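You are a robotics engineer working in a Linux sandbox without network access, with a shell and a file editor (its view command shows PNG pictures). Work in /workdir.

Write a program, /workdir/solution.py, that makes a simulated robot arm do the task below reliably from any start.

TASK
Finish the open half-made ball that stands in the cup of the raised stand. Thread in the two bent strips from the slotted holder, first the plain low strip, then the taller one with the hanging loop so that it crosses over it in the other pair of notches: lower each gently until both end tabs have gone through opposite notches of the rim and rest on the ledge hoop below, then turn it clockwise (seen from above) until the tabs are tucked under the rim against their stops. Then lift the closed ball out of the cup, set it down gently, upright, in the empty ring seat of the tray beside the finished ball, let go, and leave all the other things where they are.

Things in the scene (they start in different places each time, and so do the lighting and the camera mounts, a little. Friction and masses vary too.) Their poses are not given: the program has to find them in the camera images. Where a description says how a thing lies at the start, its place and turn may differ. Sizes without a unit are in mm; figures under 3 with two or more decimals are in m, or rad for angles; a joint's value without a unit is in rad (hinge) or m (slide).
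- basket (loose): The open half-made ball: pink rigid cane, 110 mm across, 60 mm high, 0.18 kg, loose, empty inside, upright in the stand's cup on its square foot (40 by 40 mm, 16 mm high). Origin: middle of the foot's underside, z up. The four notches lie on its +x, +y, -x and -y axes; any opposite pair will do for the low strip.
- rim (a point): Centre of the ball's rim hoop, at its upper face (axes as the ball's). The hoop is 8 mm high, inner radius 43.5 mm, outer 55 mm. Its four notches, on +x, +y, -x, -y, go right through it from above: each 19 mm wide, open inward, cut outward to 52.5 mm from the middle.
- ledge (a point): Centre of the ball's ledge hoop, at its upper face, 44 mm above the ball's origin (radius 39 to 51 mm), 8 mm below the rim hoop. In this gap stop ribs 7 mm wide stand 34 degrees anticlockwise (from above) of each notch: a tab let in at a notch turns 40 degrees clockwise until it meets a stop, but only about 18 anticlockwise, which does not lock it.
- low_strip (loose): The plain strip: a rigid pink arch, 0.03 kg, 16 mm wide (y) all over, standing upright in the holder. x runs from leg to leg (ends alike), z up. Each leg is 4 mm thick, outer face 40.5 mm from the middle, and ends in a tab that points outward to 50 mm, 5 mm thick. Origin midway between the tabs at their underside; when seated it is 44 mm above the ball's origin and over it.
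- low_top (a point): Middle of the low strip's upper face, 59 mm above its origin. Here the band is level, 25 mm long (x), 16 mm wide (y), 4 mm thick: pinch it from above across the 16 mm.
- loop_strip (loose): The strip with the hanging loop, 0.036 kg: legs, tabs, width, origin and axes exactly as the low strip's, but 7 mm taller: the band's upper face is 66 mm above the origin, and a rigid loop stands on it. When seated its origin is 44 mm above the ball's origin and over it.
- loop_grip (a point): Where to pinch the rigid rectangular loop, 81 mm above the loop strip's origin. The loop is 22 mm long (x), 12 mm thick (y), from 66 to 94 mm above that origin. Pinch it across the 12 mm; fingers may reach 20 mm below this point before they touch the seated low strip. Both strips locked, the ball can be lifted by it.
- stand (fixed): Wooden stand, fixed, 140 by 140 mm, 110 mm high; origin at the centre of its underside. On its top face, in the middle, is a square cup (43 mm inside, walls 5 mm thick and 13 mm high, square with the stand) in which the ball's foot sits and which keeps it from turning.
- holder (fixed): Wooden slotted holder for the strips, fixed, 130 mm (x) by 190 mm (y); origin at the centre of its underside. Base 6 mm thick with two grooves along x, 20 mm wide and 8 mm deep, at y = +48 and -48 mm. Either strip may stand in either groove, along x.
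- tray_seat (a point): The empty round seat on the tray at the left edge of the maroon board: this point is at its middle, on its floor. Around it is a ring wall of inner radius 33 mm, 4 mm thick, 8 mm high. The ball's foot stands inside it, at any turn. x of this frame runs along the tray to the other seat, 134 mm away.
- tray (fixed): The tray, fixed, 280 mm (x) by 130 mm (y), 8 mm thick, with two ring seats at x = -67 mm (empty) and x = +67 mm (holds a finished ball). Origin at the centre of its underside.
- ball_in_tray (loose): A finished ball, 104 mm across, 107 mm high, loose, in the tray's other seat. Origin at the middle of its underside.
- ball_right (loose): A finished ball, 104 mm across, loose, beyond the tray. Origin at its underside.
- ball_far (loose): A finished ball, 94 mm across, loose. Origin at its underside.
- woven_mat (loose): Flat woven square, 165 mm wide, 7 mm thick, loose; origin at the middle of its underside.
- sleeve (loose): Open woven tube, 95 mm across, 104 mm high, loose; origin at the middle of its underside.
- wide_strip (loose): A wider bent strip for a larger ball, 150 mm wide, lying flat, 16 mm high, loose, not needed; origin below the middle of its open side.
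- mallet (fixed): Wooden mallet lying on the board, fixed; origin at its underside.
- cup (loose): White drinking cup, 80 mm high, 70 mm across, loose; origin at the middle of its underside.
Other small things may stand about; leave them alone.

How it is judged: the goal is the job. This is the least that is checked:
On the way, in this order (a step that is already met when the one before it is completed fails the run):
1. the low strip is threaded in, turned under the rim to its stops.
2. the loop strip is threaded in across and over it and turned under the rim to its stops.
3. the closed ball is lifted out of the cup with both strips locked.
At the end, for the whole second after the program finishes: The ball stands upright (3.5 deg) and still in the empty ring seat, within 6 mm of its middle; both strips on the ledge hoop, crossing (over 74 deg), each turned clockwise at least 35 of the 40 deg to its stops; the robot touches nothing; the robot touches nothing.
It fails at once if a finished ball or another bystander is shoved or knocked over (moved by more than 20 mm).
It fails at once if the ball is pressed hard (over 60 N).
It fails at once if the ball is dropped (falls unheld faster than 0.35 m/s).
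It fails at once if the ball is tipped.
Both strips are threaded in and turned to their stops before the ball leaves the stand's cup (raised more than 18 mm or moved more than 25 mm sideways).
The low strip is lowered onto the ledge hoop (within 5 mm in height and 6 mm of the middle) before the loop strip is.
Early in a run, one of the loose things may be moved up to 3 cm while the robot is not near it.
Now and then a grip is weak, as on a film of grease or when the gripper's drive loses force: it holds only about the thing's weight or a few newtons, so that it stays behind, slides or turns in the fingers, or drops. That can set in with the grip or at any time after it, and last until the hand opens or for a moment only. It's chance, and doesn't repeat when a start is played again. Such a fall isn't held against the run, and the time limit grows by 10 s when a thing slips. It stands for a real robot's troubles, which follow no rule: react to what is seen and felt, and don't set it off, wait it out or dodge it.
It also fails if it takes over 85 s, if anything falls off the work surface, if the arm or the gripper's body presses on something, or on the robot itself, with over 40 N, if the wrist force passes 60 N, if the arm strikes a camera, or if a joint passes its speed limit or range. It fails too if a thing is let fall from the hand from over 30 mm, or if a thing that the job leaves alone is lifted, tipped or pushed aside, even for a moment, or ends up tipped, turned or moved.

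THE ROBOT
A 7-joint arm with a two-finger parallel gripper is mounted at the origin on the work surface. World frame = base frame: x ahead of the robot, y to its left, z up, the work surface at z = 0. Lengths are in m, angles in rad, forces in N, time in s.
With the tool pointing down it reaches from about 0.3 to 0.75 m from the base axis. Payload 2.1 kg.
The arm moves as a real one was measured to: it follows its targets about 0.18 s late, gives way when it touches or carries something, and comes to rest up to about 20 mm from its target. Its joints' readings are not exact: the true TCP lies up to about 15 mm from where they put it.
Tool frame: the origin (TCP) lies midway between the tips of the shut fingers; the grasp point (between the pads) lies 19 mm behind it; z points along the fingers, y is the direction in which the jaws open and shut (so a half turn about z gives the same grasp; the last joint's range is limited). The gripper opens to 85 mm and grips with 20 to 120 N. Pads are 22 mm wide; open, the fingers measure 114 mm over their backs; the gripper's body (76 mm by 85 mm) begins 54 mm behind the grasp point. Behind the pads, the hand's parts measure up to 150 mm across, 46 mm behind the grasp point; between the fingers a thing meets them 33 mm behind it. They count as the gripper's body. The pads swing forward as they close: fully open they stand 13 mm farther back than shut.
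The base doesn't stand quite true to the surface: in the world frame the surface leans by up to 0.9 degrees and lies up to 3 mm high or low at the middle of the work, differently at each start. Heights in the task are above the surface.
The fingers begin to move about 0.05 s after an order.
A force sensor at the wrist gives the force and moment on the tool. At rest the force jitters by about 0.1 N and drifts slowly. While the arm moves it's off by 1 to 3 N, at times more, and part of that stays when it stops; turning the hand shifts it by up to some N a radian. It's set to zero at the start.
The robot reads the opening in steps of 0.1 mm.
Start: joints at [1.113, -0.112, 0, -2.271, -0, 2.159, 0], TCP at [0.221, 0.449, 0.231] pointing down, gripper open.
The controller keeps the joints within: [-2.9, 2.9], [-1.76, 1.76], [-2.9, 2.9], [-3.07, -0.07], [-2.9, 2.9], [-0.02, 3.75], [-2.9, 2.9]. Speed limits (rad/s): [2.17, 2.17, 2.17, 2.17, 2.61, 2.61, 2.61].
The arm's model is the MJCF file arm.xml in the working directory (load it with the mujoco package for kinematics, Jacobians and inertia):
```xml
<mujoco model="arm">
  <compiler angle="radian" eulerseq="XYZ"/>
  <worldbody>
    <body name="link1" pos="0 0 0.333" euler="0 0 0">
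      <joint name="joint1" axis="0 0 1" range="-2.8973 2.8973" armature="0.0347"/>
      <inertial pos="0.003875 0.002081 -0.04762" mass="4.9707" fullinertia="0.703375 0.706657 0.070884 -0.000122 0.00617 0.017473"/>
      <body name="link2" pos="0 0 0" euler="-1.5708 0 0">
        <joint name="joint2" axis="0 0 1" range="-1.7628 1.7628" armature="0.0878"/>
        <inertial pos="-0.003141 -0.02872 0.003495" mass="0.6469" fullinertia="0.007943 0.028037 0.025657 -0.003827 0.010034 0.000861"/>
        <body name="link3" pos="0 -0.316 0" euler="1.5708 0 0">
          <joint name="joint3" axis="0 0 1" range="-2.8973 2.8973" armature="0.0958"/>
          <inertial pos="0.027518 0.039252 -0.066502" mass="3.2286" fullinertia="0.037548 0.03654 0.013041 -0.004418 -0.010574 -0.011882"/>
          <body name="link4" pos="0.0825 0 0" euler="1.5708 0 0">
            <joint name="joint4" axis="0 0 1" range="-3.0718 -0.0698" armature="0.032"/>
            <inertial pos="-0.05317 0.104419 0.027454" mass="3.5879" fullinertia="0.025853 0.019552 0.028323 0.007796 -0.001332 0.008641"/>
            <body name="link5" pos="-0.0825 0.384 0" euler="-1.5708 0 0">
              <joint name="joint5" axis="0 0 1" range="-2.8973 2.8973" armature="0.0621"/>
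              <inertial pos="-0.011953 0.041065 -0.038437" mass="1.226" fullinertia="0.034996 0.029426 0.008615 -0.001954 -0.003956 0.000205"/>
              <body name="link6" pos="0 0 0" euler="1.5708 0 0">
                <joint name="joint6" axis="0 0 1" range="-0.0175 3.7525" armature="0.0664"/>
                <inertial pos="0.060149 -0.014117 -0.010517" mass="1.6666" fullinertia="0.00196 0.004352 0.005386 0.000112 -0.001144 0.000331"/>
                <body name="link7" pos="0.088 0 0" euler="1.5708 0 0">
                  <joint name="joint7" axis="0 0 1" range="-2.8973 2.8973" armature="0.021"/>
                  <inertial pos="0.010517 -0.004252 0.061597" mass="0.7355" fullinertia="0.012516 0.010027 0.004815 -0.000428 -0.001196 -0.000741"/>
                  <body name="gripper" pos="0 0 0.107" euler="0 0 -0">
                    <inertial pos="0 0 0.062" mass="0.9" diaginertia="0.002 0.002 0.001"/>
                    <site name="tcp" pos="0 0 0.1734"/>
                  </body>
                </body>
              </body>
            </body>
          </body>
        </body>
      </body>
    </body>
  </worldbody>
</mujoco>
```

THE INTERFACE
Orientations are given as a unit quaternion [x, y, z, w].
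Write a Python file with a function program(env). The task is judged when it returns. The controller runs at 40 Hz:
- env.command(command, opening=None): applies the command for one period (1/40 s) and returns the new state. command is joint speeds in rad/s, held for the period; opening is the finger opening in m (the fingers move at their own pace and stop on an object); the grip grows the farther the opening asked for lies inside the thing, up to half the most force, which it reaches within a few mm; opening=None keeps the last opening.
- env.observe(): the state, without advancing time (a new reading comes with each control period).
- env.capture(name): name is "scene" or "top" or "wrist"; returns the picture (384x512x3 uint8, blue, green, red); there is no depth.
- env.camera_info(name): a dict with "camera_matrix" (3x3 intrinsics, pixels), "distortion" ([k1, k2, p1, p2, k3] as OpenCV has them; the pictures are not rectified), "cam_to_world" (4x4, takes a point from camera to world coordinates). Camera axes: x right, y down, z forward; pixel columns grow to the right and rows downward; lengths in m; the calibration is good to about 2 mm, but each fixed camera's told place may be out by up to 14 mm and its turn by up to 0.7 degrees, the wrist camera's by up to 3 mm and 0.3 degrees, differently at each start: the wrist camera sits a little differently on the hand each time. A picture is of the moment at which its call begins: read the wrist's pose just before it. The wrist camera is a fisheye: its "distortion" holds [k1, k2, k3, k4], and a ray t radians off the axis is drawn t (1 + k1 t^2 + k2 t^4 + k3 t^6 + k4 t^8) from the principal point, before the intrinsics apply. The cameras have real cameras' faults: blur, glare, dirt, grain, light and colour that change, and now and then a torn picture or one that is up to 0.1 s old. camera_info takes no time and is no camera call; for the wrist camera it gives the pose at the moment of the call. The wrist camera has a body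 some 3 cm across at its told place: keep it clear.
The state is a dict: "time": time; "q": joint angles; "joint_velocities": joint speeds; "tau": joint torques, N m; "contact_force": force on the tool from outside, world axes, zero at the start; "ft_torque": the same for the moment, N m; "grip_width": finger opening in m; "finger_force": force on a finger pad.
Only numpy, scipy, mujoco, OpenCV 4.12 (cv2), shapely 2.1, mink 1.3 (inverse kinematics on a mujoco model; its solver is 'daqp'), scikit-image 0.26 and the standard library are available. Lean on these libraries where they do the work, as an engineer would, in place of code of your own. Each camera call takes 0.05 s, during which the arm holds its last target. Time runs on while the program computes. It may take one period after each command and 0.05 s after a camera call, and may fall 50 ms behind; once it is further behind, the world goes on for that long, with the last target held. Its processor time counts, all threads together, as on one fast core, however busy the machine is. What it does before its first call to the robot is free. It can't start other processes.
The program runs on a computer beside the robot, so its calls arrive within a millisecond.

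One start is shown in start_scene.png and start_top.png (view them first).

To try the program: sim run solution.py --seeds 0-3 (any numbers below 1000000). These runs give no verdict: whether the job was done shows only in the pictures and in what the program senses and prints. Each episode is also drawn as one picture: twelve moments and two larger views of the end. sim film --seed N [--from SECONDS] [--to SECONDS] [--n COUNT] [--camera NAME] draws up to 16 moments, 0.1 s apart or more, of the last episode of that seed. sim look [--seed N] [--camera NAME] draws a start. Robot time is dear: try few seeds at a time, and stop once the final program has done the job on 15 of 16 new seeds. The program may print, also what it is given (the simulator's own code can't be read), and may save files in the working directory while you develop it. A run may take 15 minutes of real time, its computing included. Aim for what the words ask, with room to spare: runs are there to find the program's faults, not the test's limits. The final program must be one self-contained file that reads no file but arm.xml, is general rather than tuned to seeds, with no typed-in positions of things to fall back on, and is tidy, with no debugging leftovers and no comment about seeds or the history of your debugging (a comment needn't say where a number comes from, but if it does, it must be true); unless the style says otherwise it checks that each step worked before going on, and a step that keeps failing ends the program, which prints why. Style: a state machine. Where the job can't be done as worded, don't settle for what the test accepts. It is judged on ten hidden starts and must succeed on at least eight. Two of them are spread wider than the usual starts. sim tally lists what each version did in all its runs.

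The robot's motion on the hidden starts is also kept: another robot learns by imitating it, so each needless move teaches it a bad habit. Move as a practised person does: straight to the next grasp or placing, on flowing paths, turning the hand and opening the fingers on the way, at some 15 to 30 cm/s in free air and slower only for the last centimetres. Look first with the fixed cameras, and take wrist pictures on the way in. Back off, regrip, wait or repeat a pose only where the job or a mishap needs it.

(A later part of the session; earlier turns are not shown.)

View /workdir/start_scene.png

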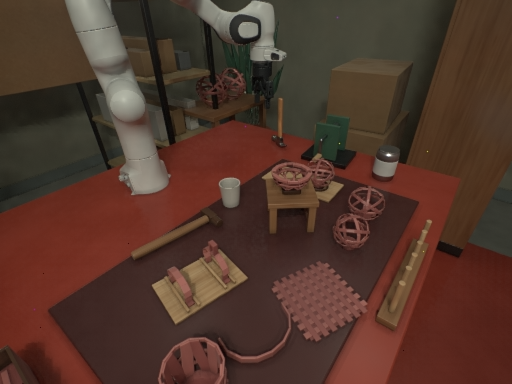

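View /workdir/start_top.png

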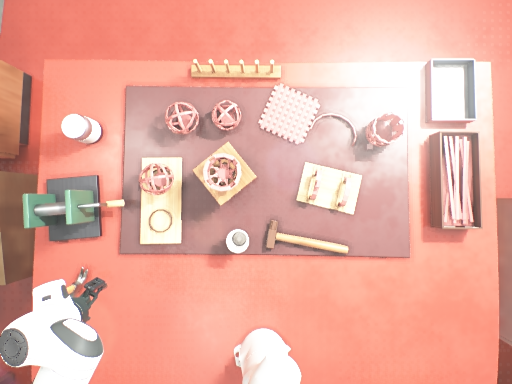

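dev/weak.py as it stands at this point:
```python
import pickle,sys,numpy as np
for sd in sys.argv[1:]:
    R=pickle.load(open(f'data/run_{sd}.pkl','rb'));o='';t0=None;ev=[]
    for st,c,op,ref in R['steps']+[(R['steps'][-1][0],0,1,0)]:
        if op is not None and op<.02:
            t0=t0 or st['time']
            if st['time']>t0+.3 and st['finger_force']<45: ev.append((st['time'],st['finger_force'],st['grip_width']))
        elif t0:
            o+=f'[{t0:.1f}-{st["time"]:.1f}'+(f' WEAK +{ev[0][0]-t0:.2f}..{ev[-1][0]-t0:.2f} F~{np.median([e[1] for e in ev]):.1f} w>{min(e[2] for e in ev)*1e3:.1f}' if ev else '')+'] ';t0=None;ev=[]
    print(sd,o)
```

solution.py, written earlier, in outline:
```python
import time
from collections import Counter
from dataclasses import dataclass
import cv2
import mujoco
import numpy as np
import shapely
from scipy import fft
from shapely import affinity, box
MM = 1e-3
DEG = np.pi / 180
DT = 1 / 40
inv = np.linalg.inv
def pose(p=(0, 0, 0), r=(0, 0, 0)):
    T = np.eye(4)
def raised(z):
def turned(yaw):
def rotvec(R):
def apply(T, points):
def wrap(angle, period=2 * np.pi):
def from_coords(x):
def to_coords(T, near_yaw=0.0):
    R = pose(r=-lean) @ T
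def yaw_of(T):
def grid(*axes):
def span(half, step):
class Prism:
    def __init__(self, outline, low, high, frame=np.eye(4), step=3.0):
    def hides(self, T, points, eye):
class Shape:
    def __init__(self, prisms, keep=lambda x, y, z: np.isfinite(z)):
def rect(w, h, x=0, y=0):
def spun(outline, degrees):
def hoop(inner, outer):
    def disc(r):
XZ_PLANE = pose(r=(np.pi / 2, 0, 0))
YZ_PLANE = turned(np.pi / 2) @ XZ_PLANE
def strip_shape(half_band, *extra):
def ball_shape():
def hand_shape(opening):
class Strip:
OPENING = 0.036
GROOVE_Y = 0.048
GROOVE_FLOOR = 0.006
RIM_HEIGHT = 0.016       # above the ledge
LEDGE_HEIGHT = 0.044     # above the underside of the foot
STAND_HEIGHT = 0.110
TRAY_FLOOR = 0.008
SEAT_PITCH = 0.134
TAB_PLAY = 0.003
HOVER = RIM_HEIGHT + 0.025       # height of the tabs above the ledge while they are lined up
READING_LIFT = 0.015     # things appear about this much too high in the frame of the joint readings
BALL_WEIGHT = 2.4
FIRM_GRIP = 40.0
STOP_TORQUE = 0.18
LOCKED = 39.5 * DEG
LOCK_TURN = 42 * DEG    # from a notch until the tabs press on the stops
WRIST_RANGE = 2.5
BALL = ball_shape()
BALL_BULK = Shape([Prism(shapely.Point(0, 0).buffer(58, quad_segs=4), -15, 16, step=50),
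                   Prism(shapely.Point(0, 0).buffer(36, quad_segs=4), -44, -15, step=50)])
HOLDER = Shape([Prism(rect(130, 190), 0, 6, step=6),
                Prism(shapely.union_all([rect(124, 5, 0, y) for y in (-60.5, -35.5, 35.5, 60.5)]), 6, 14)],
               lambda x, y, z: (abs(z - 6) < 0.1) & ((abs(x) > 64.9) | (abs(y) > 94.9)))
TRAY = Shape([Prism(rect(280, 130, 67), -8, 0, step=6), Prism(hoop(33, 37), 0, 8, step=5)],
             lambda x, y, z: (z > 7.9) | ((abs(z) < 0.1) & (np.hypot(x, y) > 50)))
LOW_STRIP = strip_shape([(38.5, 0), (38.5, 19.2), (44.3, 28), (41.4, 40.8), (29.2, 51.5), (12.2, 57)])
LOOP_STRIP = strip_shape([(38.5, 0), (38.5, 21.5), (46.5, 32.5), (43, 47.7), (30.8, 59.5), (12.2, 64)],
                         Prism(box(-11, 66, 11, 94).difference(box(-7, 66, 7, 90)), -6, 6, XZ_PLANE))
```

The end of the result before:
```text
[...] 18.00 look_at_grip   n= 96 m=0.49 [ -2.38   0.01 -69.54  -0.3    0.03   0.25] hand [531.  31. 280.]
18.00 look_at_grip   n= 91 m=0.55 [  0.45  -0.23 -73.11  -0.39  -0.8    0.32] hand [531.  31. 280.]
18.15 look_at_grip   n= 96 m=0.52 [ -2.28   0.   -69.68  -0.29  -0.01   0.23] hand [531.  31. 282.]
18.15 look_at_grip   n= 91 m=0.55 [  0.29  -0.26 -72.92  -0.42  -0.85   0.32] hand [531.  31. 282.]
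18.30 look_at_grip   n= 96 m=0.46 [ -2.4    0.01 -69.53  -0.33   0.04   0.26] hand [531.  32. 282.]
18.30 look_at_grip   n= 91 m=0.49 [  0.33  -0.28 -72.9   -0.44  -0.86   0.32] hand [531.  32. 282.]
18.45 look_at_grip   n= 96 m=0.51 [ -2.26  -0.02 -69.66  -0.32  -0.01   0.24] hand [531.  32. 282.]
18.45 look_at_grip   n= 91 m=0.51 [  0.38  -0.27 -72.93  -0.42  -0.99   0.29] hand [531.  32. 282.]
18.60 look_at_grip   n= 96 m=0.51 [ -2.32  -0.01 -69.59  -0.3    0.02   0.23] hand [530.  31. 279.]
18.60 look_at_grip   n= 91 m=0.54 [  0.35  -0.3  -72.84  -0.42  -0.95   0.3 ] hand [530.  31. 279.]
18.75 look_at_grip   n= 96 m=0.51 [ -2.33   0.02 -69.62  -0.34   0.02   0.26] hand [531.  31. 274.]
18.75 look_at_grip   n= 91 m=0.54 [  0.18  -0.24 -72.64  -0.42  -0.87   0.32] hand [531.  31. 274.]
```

```bash
cd /workdir && python dev/show.py 25 s 14.0 17.6 2; python dev/weak.py 0 1 2 3 4 5 6 7 8 9 10 11 12 13 14 15 16 17 18 19 20 21 22 23 24 25 26 27 28
```

```bash
cd /workdir && cat dev/strip.py; python dev/show.py 25 p 15.3 17.0
```

View /workdir/m.png

```text
14.03 [ 502.3 -308.1   96.9   -0.7] [ 0.2  0.1 -0.5  0.1 -0.  -0. ] [-0.5  0.2  0.2] [-0.    0.05 -0.01] 33.6 0.0
14.07 [ 502.3 -308.1   96.9   -0.7] [ 0.2  0.  -0.5  0.  -0.  -0. ] [-0.7  0.4  0.2] [ 0.01  0.05 -0.  ] 26.4 0.0
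14.12 [ 502.3 -308.1   96.9   -0.7] [ 0.2  0.  -0.5  0.  -0.   0. ] [-0.5  0.3  0.3] [-0.01  0.06 -0.02] 19.0 0.0
14.18 [ 502.3 -308.1   96.9   -0.7] [ 0.2  0.  -0.4  0.  -0.   0. ] [-1.   0.7  2.5] [ 0.12  0.15 -0.05] 11.5 13.9
14.22 [ 502.5 -308.2   97.4   -0.7] [ 0.3 -0.   0.   0.  -0.1  0. ] [-0.4  0.4  0. ] [ 0.    0.07 -0.  ] 10.8 58.4
14.28 [ 502.5 -308.2   97.6   -0.7] [ 0.4 -0.1  0.2 -0.  -0.1  0. ] [-0.4  0.3  0.1] [ 0.01  0.05 -0.  ] 10.8 58.4
14.32 [ 502.5 -308.2   97.6   -0.7] [ 0.3 -0.1  0.2  0.  -0.1  0. ] [-0.4  0.4  0. ] [-0.01  0.01 -0.01] 10.8 58.4
14.38 [ 502.4 -308.1   97.5   -0.7] [ 0.2  0.   0.1  0.  -0.1  0. ] [-0.3  0.2 -0.1] [-0.    0.06 -0.  ] 10.8 58.4
14.43 [ 502.2 -308.    98.1   -0.7] [ 0.   0.1 -0.1  0.  -0.   0. ] [-0.7  0.3 -0.4] [-0.01  0.08 -0.  ] 10.8 58.4
14.47 [ 502.  -307.8   99.9   -0.7] [-0.2  0.3 -0.3  0.  -0.   0. ] [-0.1  0.1 -1.3] [-0.    0.07  0.01] 10.8 58.4
14.53 [ 501.8 -307.7  103.8   -0.7] [-0.4  0.4 -0.7  0.  -0.   0. ] [-0.1  0.3 -1.1] [ 0.01  0.09 -0.01] 10.8 58.4
14.57 [ 501.6 -307.5  110.2   -0.7] [-0.6  0.4 -1.   0.  -0.   0. ] [ 0.3  0.6 -0.9] [0.   0.07 0.01] 10.8 58.4
14.68 [ 501.1 -306.9  130.2   -0.7] [-1.1  0.7 -1.   0.   0.1  0. ] [-0.6 -0.2 -1.8] [ 0.01  0.1  -0.01] 10.8 58.4
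14.72 [ 501.1 -306.4  142.8   -0.7] [-1.1  0.6 -0.9  0.   0.   0.1] [-0.5 -1.3 -0.8] [-0.06  0.09  0.01] 10.8 58.4
14.78 [ 501.3 -305.1  156.    -0.8] [-1.1  0.4 -0.9 -0.   0.   0.1] [-0.7 -0.5 -1.2] [-0.09  0.09 -0.  ] 10.8 58.4
14.88 [ 501.9 -298.4  182.8   -1.5] [-1.2  0.4 -0.1 -0.   0.1  0. ] [-0.5 -0.5 -0.7] [-0.09  0.09 -0.02] 10.8 58.4
14.93 [ 502.7 -292.7  196.1   -1.9] [-1.   0.2  0.1 -0.1  0.1  0.2] [ 0.6 -0.9  0.1] [-0.14  0.09 -0.02] 10.8 58.4
14.97 [ 503.7 -285.2  209.1   -2.5] [-0.8 -0.1  0.1 -0.1  0.   0.2] [1.3 1.  0.6] [-0.15  0.09 -0.01] 10.8 58.4
15.07 [ 505.9 -264.2  235.4   -4.6] [-0.3  0.   0.1 -0.1  0.1 -0.1] [-0.3  0.5 -0. ] [-0.05  0.11 -0.03] 10.8 58.4
15.12 [ 507.4 -251.4  248.4   -5.6] [ 0.2  0.1  0.  -0.1  0.   0.1] [ 0.2 -0.4  0.4] [-0.09  0.07 -0.01] 10.8 58.4
15.18 [ 508.7 -237.9  261.1   -6.8] [ 0.4 -0.1 -0.4 -0.1 -0.   0.1] [ 0.1 -0.5  0.6] [-0.02  0.07  0.01] 10.8 58.4
15.28 [ 511.  -208.7  285.4   -9.6] [ 0.2  0.4 -0.9 -0.   0.1 -0.1] [-0.1  0.   1.2] [ 0.08  0.08 -0.02] 10.8 58.4
15.32 [ 512.1 -194.3  295.6  -10.7] [ 0.1  0.5 -1.   0.   0.  -0. ] [-1.  -0.1  1. ] [0.05 0.06 0.01] 10.8 58.4
15.38 [ 513.1 -180.2  303.8  -12. ] [-0.1  0.2 -0.9  0.   0.   0. ] [-0.8 -0.2  2.1] [0.05 0.09 0.01] 10.8 58.4
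15.47 [ 515.1 -151.8  313.5  -14.7] [-0.5  0.1 -0.2  0.1  0.  -0.2] [ 1.2 -0.3  1.4] [ 0.1   0.07 -0.03] 10.8 58.4
15.53 [ 516.2 -137.8  315.4  -15.9] [-0.6 -0.3  0.3  0.   0.  -0. ] [ 0.5 -1.   1.3] [0.02 0.08 0.  ] 10.8 58.4
15.57 [ 517.4 -124.2  316.1  -17.1] [-0.5 -0.8  0.6  0.   0.  -0. ] [ 0.2 -1.6 -0.2] [0.03 0.07 0.  ] 10.8 58.4
15.68 [519.9 -95.9 315.8 -19.9] [-0.3 -0.9  0.4  0.1  0.1 -0.2] [1.7 0.3 0.5] [ 0.13  0.05 -0.03] 10.8 58.4
15.72 [521.  -82.3 315.3 -21. ] [-0.2 -0.8  0.1  0.   0.1 -0.1] [ 0.8 -0.9 -0.9] [0.04 0.06 0.01] 10.8 58.4
15.78 [522.1 -69.2 314.7 -22.3] [ 0.  -1.  -0.2  0.   0.1 -0. ] [-0.4  0.1 -0.2] [0.07 0.06 0.01] 10.8 58.4
15.88 [524.4 -42.4 313.6 -25.1] [ 0.5 -0.7 -0.5  0.   0.1 -0.2] [-0.8  0.2  0.2] [ 0.14  0.05 -0.03] 10.8 58.4
15.93 [525.5 -29.4 313.1 -26.3] [ 0.6 -0.6 -0.5 -0.   0.1 -0. ] [0.5 0.3 0.7] [ 0.08  0.07 -0.  ] 10.8 58.4
15.97 [526.4 -17.1 312.8 -27.5] [ 0.3 -0.8 -0.5 -0.   0.1 -0. ] [-0.3 -0.7 -1.4] [ 0.12  0.08 -0.  ] 10.8 58.4
16.07 [528.1   5.1 313.1 -29.6] [-0.2 -0.7 -0.2 -0.  -0.  -0.2] [-0.3  1.2 -0.1] [ 0.25  0.05 -0.02] 10.8 58.4
16.12 [528.7  13.8 313.6 -30.3] [-0.4 -0.6  0.  -0.  -0.1 -0.1] [-0.2  0.5 -0.3] [ 0.23  0.07 -0.01] 10.8 58.4
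16.18 [529.   20.6 314.2 -30.9] [-0.6 -0.5  0.2 -0.  -0.1 -0.1] [-0.3  0.7 -0.4] [0.23 0.08 0.  ] 10.8 58.4
16.27 [528.7  29.  313.2 -31.6] [-1.7 -0.2 -0.3 -0.1  0.1 -0. ] [0.3 1.4 1.2] [ 0.21  0.04 -0.01] 10.8 58.4
16.32 [528.   30.8 310.2 -31.8] [-2.8 -0.2 -0.3 -0.1  0.3 -0. ] [-1.2  0.9  0.8] [ 0.18  0.16 -0.  ] 10.8 58.4
16.38 [528.7  31.5 306.2 -31.8] [-2.2 -0.1  0.4 -0.1  0.3 -0. ] [-1.   1.2 -0.3] [ 0.13  0.12 -0.  ] 10.8 58.4
16.48 [532.3  31.8 297.3 -31.8] [ 1.2  0.1  1.2 -0.  -0.2 -0. ] [0.5 0.4 0.1] [0.11 0.01 0.  ] 10.8 58.4
16.52 [533.3  31.6 292.4 -31.8] [ 2.2  0.1  1.3 -0.  -0.2 -0. ] [0.3 0.3 0.2] [ 0.1  -0.04  0.  ] 10.8 58.4
16.62 [532.5  31.  283.7 -31.9] [ 1.3 -0.2  0.4 -0.   0.  -0.1] [ 0.2  0.7 -1.1] [0.08 0.05 0.  ] 11.0 46.1
16.68 [531.8  30.8 281.5 -31.9] [ 0.6 -0.4 -0.3 -0.   0.1 -0.1] [-0.3  0.3 -0.6] [ 0.08  0.13 -0.01] 11.9 8.2
16.77 [531.7  30.8 279.1 -31.9] [ 0.4 -0.4 -0.6 -0.   0.  -0.1] [-0.4  0.5  0.2] [0.09 0.06 0.  ] 11.9 3.1
16.82 [531.7  30.9 277.8 -31.8] [ 0.4 -0.3 -0.3 -0.  -0.  -0.1] [-0.5  0.2  0.3] [ 0.06  0.06 -0.  ] 10.5 60.7
16.93 [531.3  30.9 274.8 -31.8] [ 0.  -0.3  0.3 -0.  -0.  -0.1] [ 0.1  0.2 -0.1] [ 0.09  0.06 -0.02] 10.5 60.7
16.98 [531.   30.9 273.2 -31.8] [-0.2 -0.3  0.5 -0.  -0.  -0.1] [-0.2  0.2 -0.1] [ 0.11  0.1  -0.01] 10.5 60.7
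17.07 [531.1  30.9 269.8 -31.8] [-0.1 -0.2  0.6 -0.  -0.1 -0.1] [ 0.   0.8 -0.2] [ 0.08  0.08 -0.02] 10.5 60.7
17.12 [531.2  31.  267.9 -31.8] [ 0.  -0.2  0.6 -0.  -0.1 -0.1] [-0.5  0.8 -0.2] [ 0.09  0.06 -0.  ] 10.5 60.7
17.18 [531.3  30.9 266.1 -31.8] [ 0.1 -0.2  0.5 -0.  -0.  -0.1] [-0.   0.4 -0.2] [ 0.1   0.07 -0.01] 10.5 60.7
17.23 [531.3  30.9 264.4 -31.8] [ 0.1 -0.2  0.2 -0.  -0.  -0.1] [-0.1  0.6 -0.3] [ 0.09  0.06 -0.  ] 10.5 60.7
17.27 [531.3  30.8 262.9 -31.8] [ 0.1 -0.3 -0.  -0.  -0.  -0.1] [ 0.3  0.4 -0.9] [ 0.08  0.07 -0.01] 10.5 60.7
17.32 [531.4  30.7 261.5 -31.8] [ 0.1 -0.3 -0.2 -0.   0.  -0.1] [-0.2  0.6 -0.4] [ 0.09  0.07 -0.01] 10.5 60.7
17.38 [531.6  30.7 260.4 -31.8] [ 0.4 -0.4 -0.  -0.  -0.  -0.1] [-0.1 -0.2  1.5] [-0.14 -0.04 -0.01] 10.5 61.1
17.43 [532.2  30.6 260.  -31.8] [ 1.  -0.4  0.8 -0.  -0.1 -0.1] [-0.1  0.   1.6] [-0.12 -0.01 -0.01] 10.5 61.1
17.48 [532.4  30.5 259.7 -31.8] [ 1.2 -0.5  1.7 -0.  -0.2 -0.1] [-0.3  0.1  1.9] [-0.13 -0.02 -0.02] 10.5 61.1
17.52 [532.5  30.5 259.3 -31.8] [ 0.1 -0.  -0.4  0.  -0.  -0. ] [ 0.  -0.3  2.5] [-0.18 -0.14 -0.01] 10.5 61.1
17.57 [532.7  30.5 259.1 -31.8] [ 0.3 -0.  -0.6  0.  -0.1  0. ] [ 0.1 -0.5  1.3] [-0.17 -0.09 -0.01] 10.5 61.1
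0 [4.5-10.0] [13.1-24.4 WEAK +1.30..1.47 F~3.9 w>11.5] 
1 [4.8-11.0] [14.1-23.2] 
2 [4.6-10.5] [13.0-22.1] 
3 [4.7-10.7] [13.4-22.4] 
4 [4.8-11.8 WEAK +0.45..5.00 F~12.1 w>15.1] [14.8-24.3] 
5 [4.7-10.9] [13.6-22.8] 
6 [4.6-10.7 WEAK +0.45..4.25 F~6.9 w>14.8] [13.3-22.8] 
7 [4.3-10.6] [13.2-22.0] 
8 [4.8-10.7] [13.2-22.1] 
9 [4.4-10.2] [13.4-23.4] 
10 [4.8-10.9] [13.3-22.9] 
11 [4.3-9.7] [12.8-22.1] 
12 [4.1-10.3] [13.5-23.0] 
13 [4.4-10.6] [14.1-23.9] 
14 [4.7-10.7] [13.6-20.8 WEAK +0.47..7.12 F~5.1 w>11.4] [23.1-27.8] 
15 [4.7-7.8 WEAK +0.95..1.08 F~7.7 w>14.8] [9.4-15.8] [18.5-21.7 WEAK +0.93..1.03 F~5.4 w>11.4] [23.5-32.8] 
16 [4.6-10.6] [13.6-23.4] 
17 [5.0-11.7] [14.7-18.7 WEAK +1.50..1.65 F~3.3 w>11.8] [20.3-29.8] 
18 [4.7-9.1 WEAK +1.75..1.90 F~13.0 w>14.6] [11.3-13.7 WEAK +0.45..2.38 F~13.1 w>14.8] [17.9-27.3] 
19 [4.7-10.2] [12.7-22.1] 
20 [4.5-10.1 WEAK +1.85..3.73 F~16.7 w>15.4] [12.9-22.2] 
21 [5.0-11.4] [14.5-23.6 WEAK +0.47..3.73 F~4.2 w>11.6] 
22 [4.1-9.5] [12.4-21.5] 
23 [4.3-10.1 WEAK +0.75..3.90 F~13.8 w>14.8] [13.2-20.4 WEAK +0.48..7.20 F~7.1 w>11.4] [22.8-27.0] 
24 [4.5-5.5 WEAK +0.33..0.95 F~0.0 w>9.5] [7.5-13.2] [16.1-25.7] 
25 [4.9-11.1] [14.0-22.7 WEAK +2.67..2.80 F~5.8 w>11.6] [24.4-30.7 WEAK +5.75..6.30 F~0.0 w>5.5] [34.9-39.3] 
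26 [4.7-10.8] [13.9-20.4 WEAK +5.88..6.07 F~0.0 w>10.5] [21.0-22.2 WEAK +0.45..1.12 F~2.3 w>11.8] [22.3-25.6] 
27 [5.0-11.2] [14.0-22.9 WEAK +3.57..3.93 F~0.0 w>12.6] 
28 [4.4-10.7] [14.4-15.4 WEAK +0.45..0.97 F~10.9 w>4.6] [17.5-18.2 WEAK +0.32..0.65 F~0.0 w>4.0] [20.5-21.2 WEAK +0.32..0.65 F~0.0 w>4.0] [23.5-24.2 WEAK +0.33..0.62 F~0.0 w>4.0] [26.5-27.6 WEAK +0.32..1.05 F~0.0 w>4.0]
```

```text
import sys;sys.path.insert(0,'.')
from solution import *
import pickle
rows=[]
for a in sys.argv[1:]:
    sd,t0=a.split(':');R=pickle.load(open(f'data/run_{sd}.pkl','rb'));ks=[k for k,p in enumerate(R['pics']) if p[1]['time']>=float(t0)][:9];out=[]
    for k in ks:
        n,st,info,im=R['pics'][k];v=View(im,info,True);o=np.array([195,115]);im=cv2.convertScaleAbs(cv2.resize(im[115:345,195:290],None,fx=1.9,fy=1.9,interpolation=cv2.INTER_CUBIC),alpha=1.35)
        F=[f for f in R['fits'] if f[0]==k and f[1]=='look_at_grip']
        for i,(kk,who,e,s,T,m,cam) in enumerate(F):
            v.camera=cam
            for u in np.rint((v.project(apply(T,e))-o+.5)*1.9-.5).astype(int): cv2.circle(im,(int(u[0]),int(u[1])),0,[(0,255,0),(255,0,0)][i],-1)
            cv2.putText(im,f"{m:.2f}",(2,40+20*i),0,.5,[(0,255,0),(255,0,0)][i],1)
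        cv2.putText(im,f"{sd}:{st['time']:.2f} {st['grip_width']*1e3:.1f} {st['finger_force']:.0f}",(2,15),0,.5,(0,0,0),2);out.append(im)
    rows.append(np.hstack(out+[out[0]*0]*(9-len(out))))
cv2.imwrite('m.png',np.vstack(rows))
```

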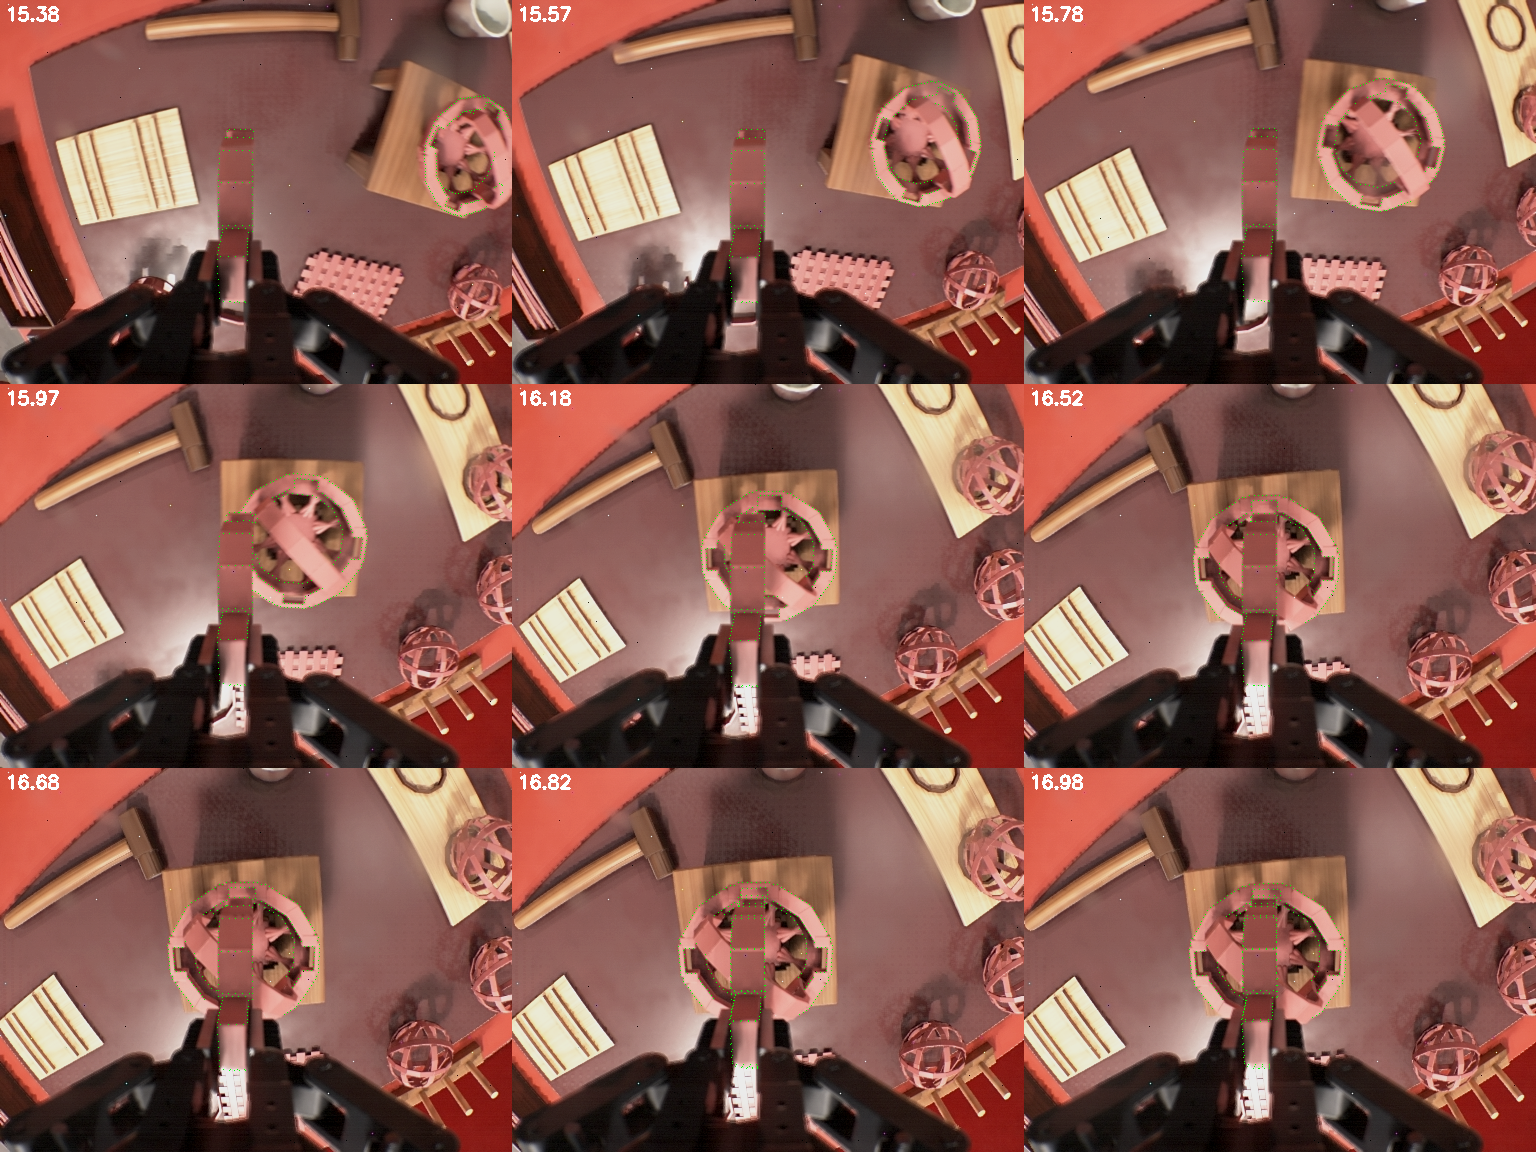

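```bash
cd /workdir && cat > dev/an5.py <<'E'
import sys;sys.path.insert(0,'.')
from solution import *
import pickle
np.set_printoptions(precision=1,suppress=True,linewidth=220,floatmode='fixed',sign=' ')
U=np.array([1e3]*3+[57.3]*3);M=mujoco.MjModel.from_xml_path('arm.xml')
for sd in sys.argv[1:]:
    R=pickle.load(open(f'data/run_{sd}.pkl','rb'))
    class E:
        def observe(s):return R['steps'][0][0]
    A=Arm(E(),M);ts=np.array([s[0]['time'] for s in R['steps']]);ff=np.array([s[0]['finger_force'] for s in R['steps']])
    groups=[];last=-9;seen=set()
    for k,who,e,s,T,m,cam in R['fits']:
        if who!='look_at_grip' or k in seen: continue
        seen.add(k);n,st,info,im=R['pics'][k];H=A.forward(st['q'])
        if st['time']-last>2: groups.append([]);G=inv(H)@s;t0=st['time'];G=from_coords(to_coords(G)*[1,0,1,0,1,0])
        last=st['time'];shape=LOOP_STRIP if G[2,3]<-.06 else LOW_STRIP
        v=View(im,info,True);v.camera=cam;start=H@G;edges=v.visible(shape,start,[(SHUT_HAND,H)])
        T,_=v.search(edges,[start],grid(span(.003,.0005),span(.002,.0005),[0]),toll=10.);T,m=v.fit(edges,T,Job.GRIPPED)
        pv=H@raised(.014);sw=[pv@pose(r=(0,a,0))@inv(pv)@T for a in span(24*DEG,4*DEG)]
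        W,_=v.search(edges,sw,grid(span(.004,.001),[0],np.arange(-.016,.005,.002)),toll=2.);W,mw=v.fit(v.visible(shape,W,[(SHUT_HAND,H)]),W,Job.SLID)
        dip=(ff[(ts>t0-.1)&(ts<=last)]<40).any()
        groups[-1].append(np.r_[dip,(to_coords(inv(start)@T)*U)[[0,2,4]],m*100,(to_coords(inv(start)@W)*U)[[0,2,4]],mw*100,shape is LOOP_STRIP])
    for g in map(np.array,groups):
        for d in (0,1):
            h=g[g[:,0]==d]
            if len(h): print(sd,'loop' if h[0,-1] else 'low ','DIP' if d else '   ',f'{len(h):2d} local',np.median(h[:,1:5],0),'slid',np.median(h[:,5:9],0),'iqr',np.subtract(*np.quantile(h[:,5:8],[.75,.25],axis=0)))
E
python dev/an5.py 0 11 14 15 17 18 19 20 21 22 23 24 25 26 27
```

```text
0 low      12 local [-0.0 -0.1  0.0 48.1] slid [ 0.3 -1.2 -0.4 57.9] iqr [ 2.4  3.1  1.4]
0 loop      4 local [-0.1 -0.1 -0.0 26.4] slid [ 0.1 -3.1  0.9 32.7] iqr [ 7.5  2.9  5.5]
0 loop DIP 18 local [ 1.1 -0.2 -0.1 36.6] slid [ 1.7 -2.3  0.4 39.3] iqr [ 2.4  3.6  0.2]
11 low      12 local [-0.2  0.4  0.1 67.2] slid [-0.6  1.0  0.2 71.1] iqr [ 0.4  0.5  0.4]
11 loop     14 local [-0.3 -0.1 -0.1 53.0] slid [-0.3 -0.8  0.2 54.2] iqr [ 0.6  0.9  0.6]
14 low      14 local [-0.1  0.3  0.1 56.3] slid [-0.6  1.3  0.2 61.8] iqr [ 0.9  1.6  0.4]
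14 loop DIP 14 local [-0.7  0.0  0.0 54.0] slid [-1.1  0.6  0.1 56.0] iqr [ 0.6  2.8  0.2]
15 low       2 local [-0.2  0.4 -0.1 66.6] slid [-0.5  1.0  0.1 72.9] iqr [ 0.4  0.6  0.3]
15 low  DIP  1 local [-0.2  0.4 -0.0 54.3] slid [-0.8  1.6  0.3 68.3] iqr [ 0.0  0.0  0.0]
15 low      14 local [ 0.2  0.2 -0.1 52.0] slid [ 0.1  1.1 -0.4 61.9] iqr [ 1.5  1.8  1.0]
15 loop      2 local [  0.0   0.4   0.1  56.5] slid [-0.3  1.5 -0.0 58.5] iqr [ 0.1  0.1  0.1]
15 loop DIP  1 local [  0.1   0.5   0.2  63.2] slid [-0.3  1.3  0.2 64.1] iqr [ 0.0  0.0  0.0]
15 loop     13 local [-0.2  0.4  0.0 46.6] slid [-1.5  1.9  0.2 59.0] iqr [ 4.5  5.2  3.9]
17 low      16 local [-0.3 -0.1  0.0 51.0] slid [-0.7 -0.6  0.8 58.3] iqr [ 1.0  1.9  0.9]
17 loop      5 local [ 0.3 -0.3 -0.0 50.9] slid [ 0.4 -1.0  0.2 55.7] iqr [ 0.3  1.7  0.3]
17 loop     14 local [ 0.2  0.0 -0.0 48.3] slid [-0.2 -0.2  0.8 52.6] iqr [ 0.5  3.9  1.2]
18 low       6 local [-0.5  0.4  0.2 63.1] slid [-1.4  1.4  0.7 67.3] iqr [ 0.2  0.6  0.1]
18 low  DIP  9 local [-0.6 -0.0 -0.1 54.4] slid [-0.2 -0.6 -0.5 56.2] iqr [ 0.4  0.7  0.3]
18 loop     12 local [-0.2  0.1  0.0 44.0] slid [-0.8  0.3  0.6 49.3] iqr [ 5.6  2.0  4.2]
19 low      12 local [-0.3  0.2 -0.1 56.5] slid [-0.0  1.8 -0.8 63.9] iqr [ 0.8  1.0  0.5]
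19 loop     13 local [-0.1  0.0 -0.0 47.6] slid [  0.1   1.3   0.0  52.0] iqr [ 0.9  2.7  1.2]
20 low       7 local [-0.4  0.3  0.0 52.7] slid [-1.5  1.4  1.2 62.4] iqr [ 0.6  1.4  0.3]
20 low  DIP  4 local [-0.3  0.3  0.0 53.6] slid [-1.9  1.9  1.7 62.5] iqr [ 0.0  0.5  0.2]
20 loop     15 local [-0.0 -0.0  0.0 53.1] slid [-0.4  2.2  0.1 59.0] iqr [ 0.6  2.5  0.5]
21 low      16 local [-0.2  0.4 -0.1 47.5] slid [-1.1  2.5  0.0 57.7] iqr [ 1.0  0.9  0.5]
21 loop DIP 15 local [ 0.8 -0.2 -0.0 54.5] slid [ 0.7 -1.4  0.4 58.3] iqr [ 0.3  2.6  1.3]
22 low      12 local [-0.6 -0.2 -0.0 59.1] slid [-0.3 -1.1 -0.0 60.4] iqr [ 0.4  0.6  0.1]
22 loop     14 local [-0.1 -0.2 -0.1 55.0] slid [ 0.3 -0.0 -0.5 57.9] iqr [ 0.9  2.2  1.2]
23 low       1 local [ 0.2 -0.4 -0.1 55.9] slid [ 0.6 -1.6 -0.1 60.1] iqr [ 0.0  0.0  0.0]
23 low  DIP 12 local [ 0.2  0.2 -0.1 58.7] slid [ 0.3 -0.0 -0.1 58.9] iqr [ 0.5  1.6  0.7]
23 loop DIP 14 local [-0.2  0.1  0.0 61.6] slid [-0.3  2.0 -0.1 64.1] iqr [ 0.8  1.6  0.7]
24 low  DIP  2 local [-0.7  0.1  0.0 36.0] slid [-10.0  -7.9   8.6  47.8] iqr [ 10.8   0.5   7.8]
24 low      13 local [-0.2  0.1  0.0 55.2] slid [-0.2  0.1  0.0 52.9] iqr [ 0.6  0.8  0.7]
24 loop     13 local [-0.7  0.1  0.0 41.6] slid [-0.7  0.7  0.1 42.6] iqr [ 0.8  0.9  0.5]
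25 low      15 local [-0.0  0.4  0.0 54.3] slid [-0.6  1.6  0.0 63.1] iqr [ 1.3  1.2  0.8]
25 loop     11 local [-0.5  0.3  0.0 50.4] slid [-0.8  1.1 -0.0 51.2] iqr [ 0.4  0.6  0.5]
25 loop DIP 10 local [ 0.2 -0.3 -0.1 49.8] slid [ 1.0 -3.4 -0.6 50.4] iqr [ 0.1  0.3  0.1]
25 loop     13 local [-0.2  0.2  0.1 53.6] slid [-0.5  0.6  0.0 54.1] iqr [ 0.3  2.1  0.8]
26 low      15 local [-0.3  0.6  0.1 46.7] slid [-1.1  2.9  0.0 64.6] iqr [ 0.8  0.9  0.8]
26 loop     14 local [  0.2   0.1   0.1  48.6] slid [ 0.2 -2.2  0.4 46.1] iqr [ 0.6  3.0  0.5]
27 low      15 local [ 0.3  0.4 -0.1 59.3] slid [ 0.7  0.8 -0.6 63.1] iqr [ 1.1  1.0  0.7]
27 loop     14 local [-0.1  0.0  0.0 45.2] slid [-0.4 -1.1  1.1 52.6] iqr [ 7.1  4.2  5.8]
```

```bash
cd /workdir && cat > dev/an6.py <<'E'
import sys;sys.path.insert(0,'.')
from solution import *
import pickle
np.set_printoptions(precision=2,suppress=True,linewidth=220,floatmode='fixed',sign=' ')
M=mujoco.MjModel.from_xml_path('arm.xml')
for sd in sys.argv[1:]:
    R=pickle.load(open(f'data/run_{sd}.pkl','rb'));S=R['steps']
    class E:
        def observe(s):return S[0][0]
    A=Arm(E(),M);W=np.array([np.r_[s[0]['contact_force'],s[0]['ft_torque']] for s in S]);ref=np.array([s[3] for s in S]);t=np.array([s[0]['time'] for s in S])
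    Z=np.array([A.forward(s[0]['q'])[2,3] for s in S]);last=0
    for i in range(20,len(S)-12):
        base=np.median(W[i-15:i+1],0)
        if .19<Z[i]<.28 and S[i][0]['grip_width']<.02 and W[i-1:i+1,2].mean()-base[2]>1.8 and -.04<(Z[i]-Z[i-12])/(t[i]-t[i-12])<-.005 and t[i]>last+.5:
            last=t[i];H=A.forward(S[i][0]['q']);h=.1734+(.043 if S[i][0]['grip_width']>.013 else .07)
            base=W[i-15:i-6].mean(0);o=[]
            for a,b in ((-1,1),(-2,3),(1,6)):
                w=W[i+a:i+b].mean(0)-base;f=H[:3,:3].T@w[:3];m=H[:3,:3].T@w[3:];m2=m-np.cross([0,0,-h],f)
                o.append(f"f{f} x={-m2[1]/f[2]*1e3:4.0f} y={m2[0]/f[2]*1e3:4.0f}")
            print(sd,f'{t[i]:5.2f} z={Z[i]*1e3-h*1e3+173.4:.0f}',*o,sep=' | ')
E
python dev/an6.py 0 25 22 19 11 26
```

```text
0 |  8.09 z=178 | f[-0.50  0.67  3.62] x=  -5 y=  10 | f[-0.57  0.43  2.68] x=  -6 y=  12 | f[-0.69  0.38  2.45] x=  -9 y=  19
0 | 16.79 z=194 | f[ 0.57 -0.33  1.91] x=  91 y= -56 | f[ 0.51 -0.11  1.92] x=  70 y= -71 | f[ 0.88 -0.01  2.47] x=  32 y= -59
0 | 19.22 z=179 | f[-0.53 -0.99  2.02] x=   3 y=  30 | f[-0.30 -1.09  4.23] x=   4 y=   1 | f[-0.09 -0.37  0.36] x=  77 y=  62
0 | 22.74 z=208 | f[-0.27 -0.33  2.52] x= -31 y=  11 | f[-0.03 -0.26  2.62] x= -38 y=  -1 | f[ 0.03  0.23  1.39] x= -21 y= -61
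25 |  9.18 z=172 | f[-0.57  0.77  3.37] x=  -4 y=  -6 | f[-0.48  0.62  2.80] x=   1 y=  16 | f[-0.37  0.82  2.73] x=  -2 y=  28
25 | 17.48 z=190 | f[ 0.03 -0.50  2.06] x=  87 y=  -7 | f[ 0.26 -0.54  2.29] x=  72 y=   2 | f[ 0.60 -0.71  2.14] x=  62 y=  27
25 | 19.18 z=190 | f[ 0.26 -0.33  2.02] x=  62 y= -39 | f[ 0.10 -0.55  1.95] x=  68 y=   1 | f[ 0.19 -0.61  1.68] x=  63 y=  20
25 | 28.35 z=173 | f[-0.19 -0.93  4.85] x= -12 y=   9 | f[-0.58 -0.68  3.73] x= -33 y=  13 | f[-0.96 -0.40  3.19] x= -72 y=  16
25 | 37.58 z=206 | f[-1.61  0.94  2.43] x=  63 y= -60 | f[-1.68  0.73  1.83] x= 117 y= -58 | f[-1.01  0.46  0.96] x= 175 y= -90
22 |  7.61 z=170 | f[-1.19  0.25  4.68] x=   5 y= -12 | f[-0.86  0.37  3.38] x=  -5 y=  -8 | f[-0.65  0.49  2.50] x= -35 y=  -2
22 | 16.56 z=169 | f[-0.85 -0.17  2.79] x=  14 y= -73 | f[-0.79 -0.38  2.58] x=  18 y= -40 | f[-0.78 -0.57  2.74] x=   8 y= -32
19 |  8.35 z=171 | f[-1.52  0.47  4.28] x=  -1 y=  -9 | f[-0.87  0.44  3.24] x=  -9 y=  -0 | f[-0.55  0.49  2.56] x= -28 y=  15
19 | 16.73 z=171 | f[-0.33 -0.69  4.61] x=   3 y= -20 | f[-0.23 -0.83  3.59] x=   4 y= -29 | f[-0.31 -1.34  3.12] x=  14 y= -24
11 |  7.86 z=169 | f[-0.38 -0.21  3.39] x= -50 y=  21 | f[-0.44 -0.06  2.80] x= -48 y=  31 | f[-0.70  0.34  2.62] x= -42 y=  21
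11 | 17.01 z=167 | f[-0.09 -0.38  3.34] x= -25 y= -56 | f[-0.08 -0.66  3.14] x= -30 y= -60 | f[-0.21 -1.10  3.37] x= -30 y= -58
11 | 20.38 z=204 | f[-0.91  0.74  2.38] x=  14 y= -54 | f[-0.97  0.79  2.41] x=  26 y= -53 | f[-0.84  0.20  1.74] x=  73 y= -25
26 |  8.93 z=169 | f[ 0.33  0.26  2.89] x=  -2 y=  15 | f[-0.14  0.33  2.46] x= -33 y=  23 | f[-0.55  0.48  2.53] x= -53 y=  25
26 | 17.98 z=171 | f[-0.51 -0.65  4.33] x=  11 y= -16 | f[-0.40 -0.51  3.02] x= -18 y= -23 | f[-0.51 -0.32  2.71] x= -67 y= -41
26 | 24.05 z=193 | f[-1.11 -1.44  2.35] x=  26 y=  81 | f[-1.32 -1.79  1.45] x=  96 y= 200 | f[-1.01 -0.99  0.54] x= 299 y= 316
```

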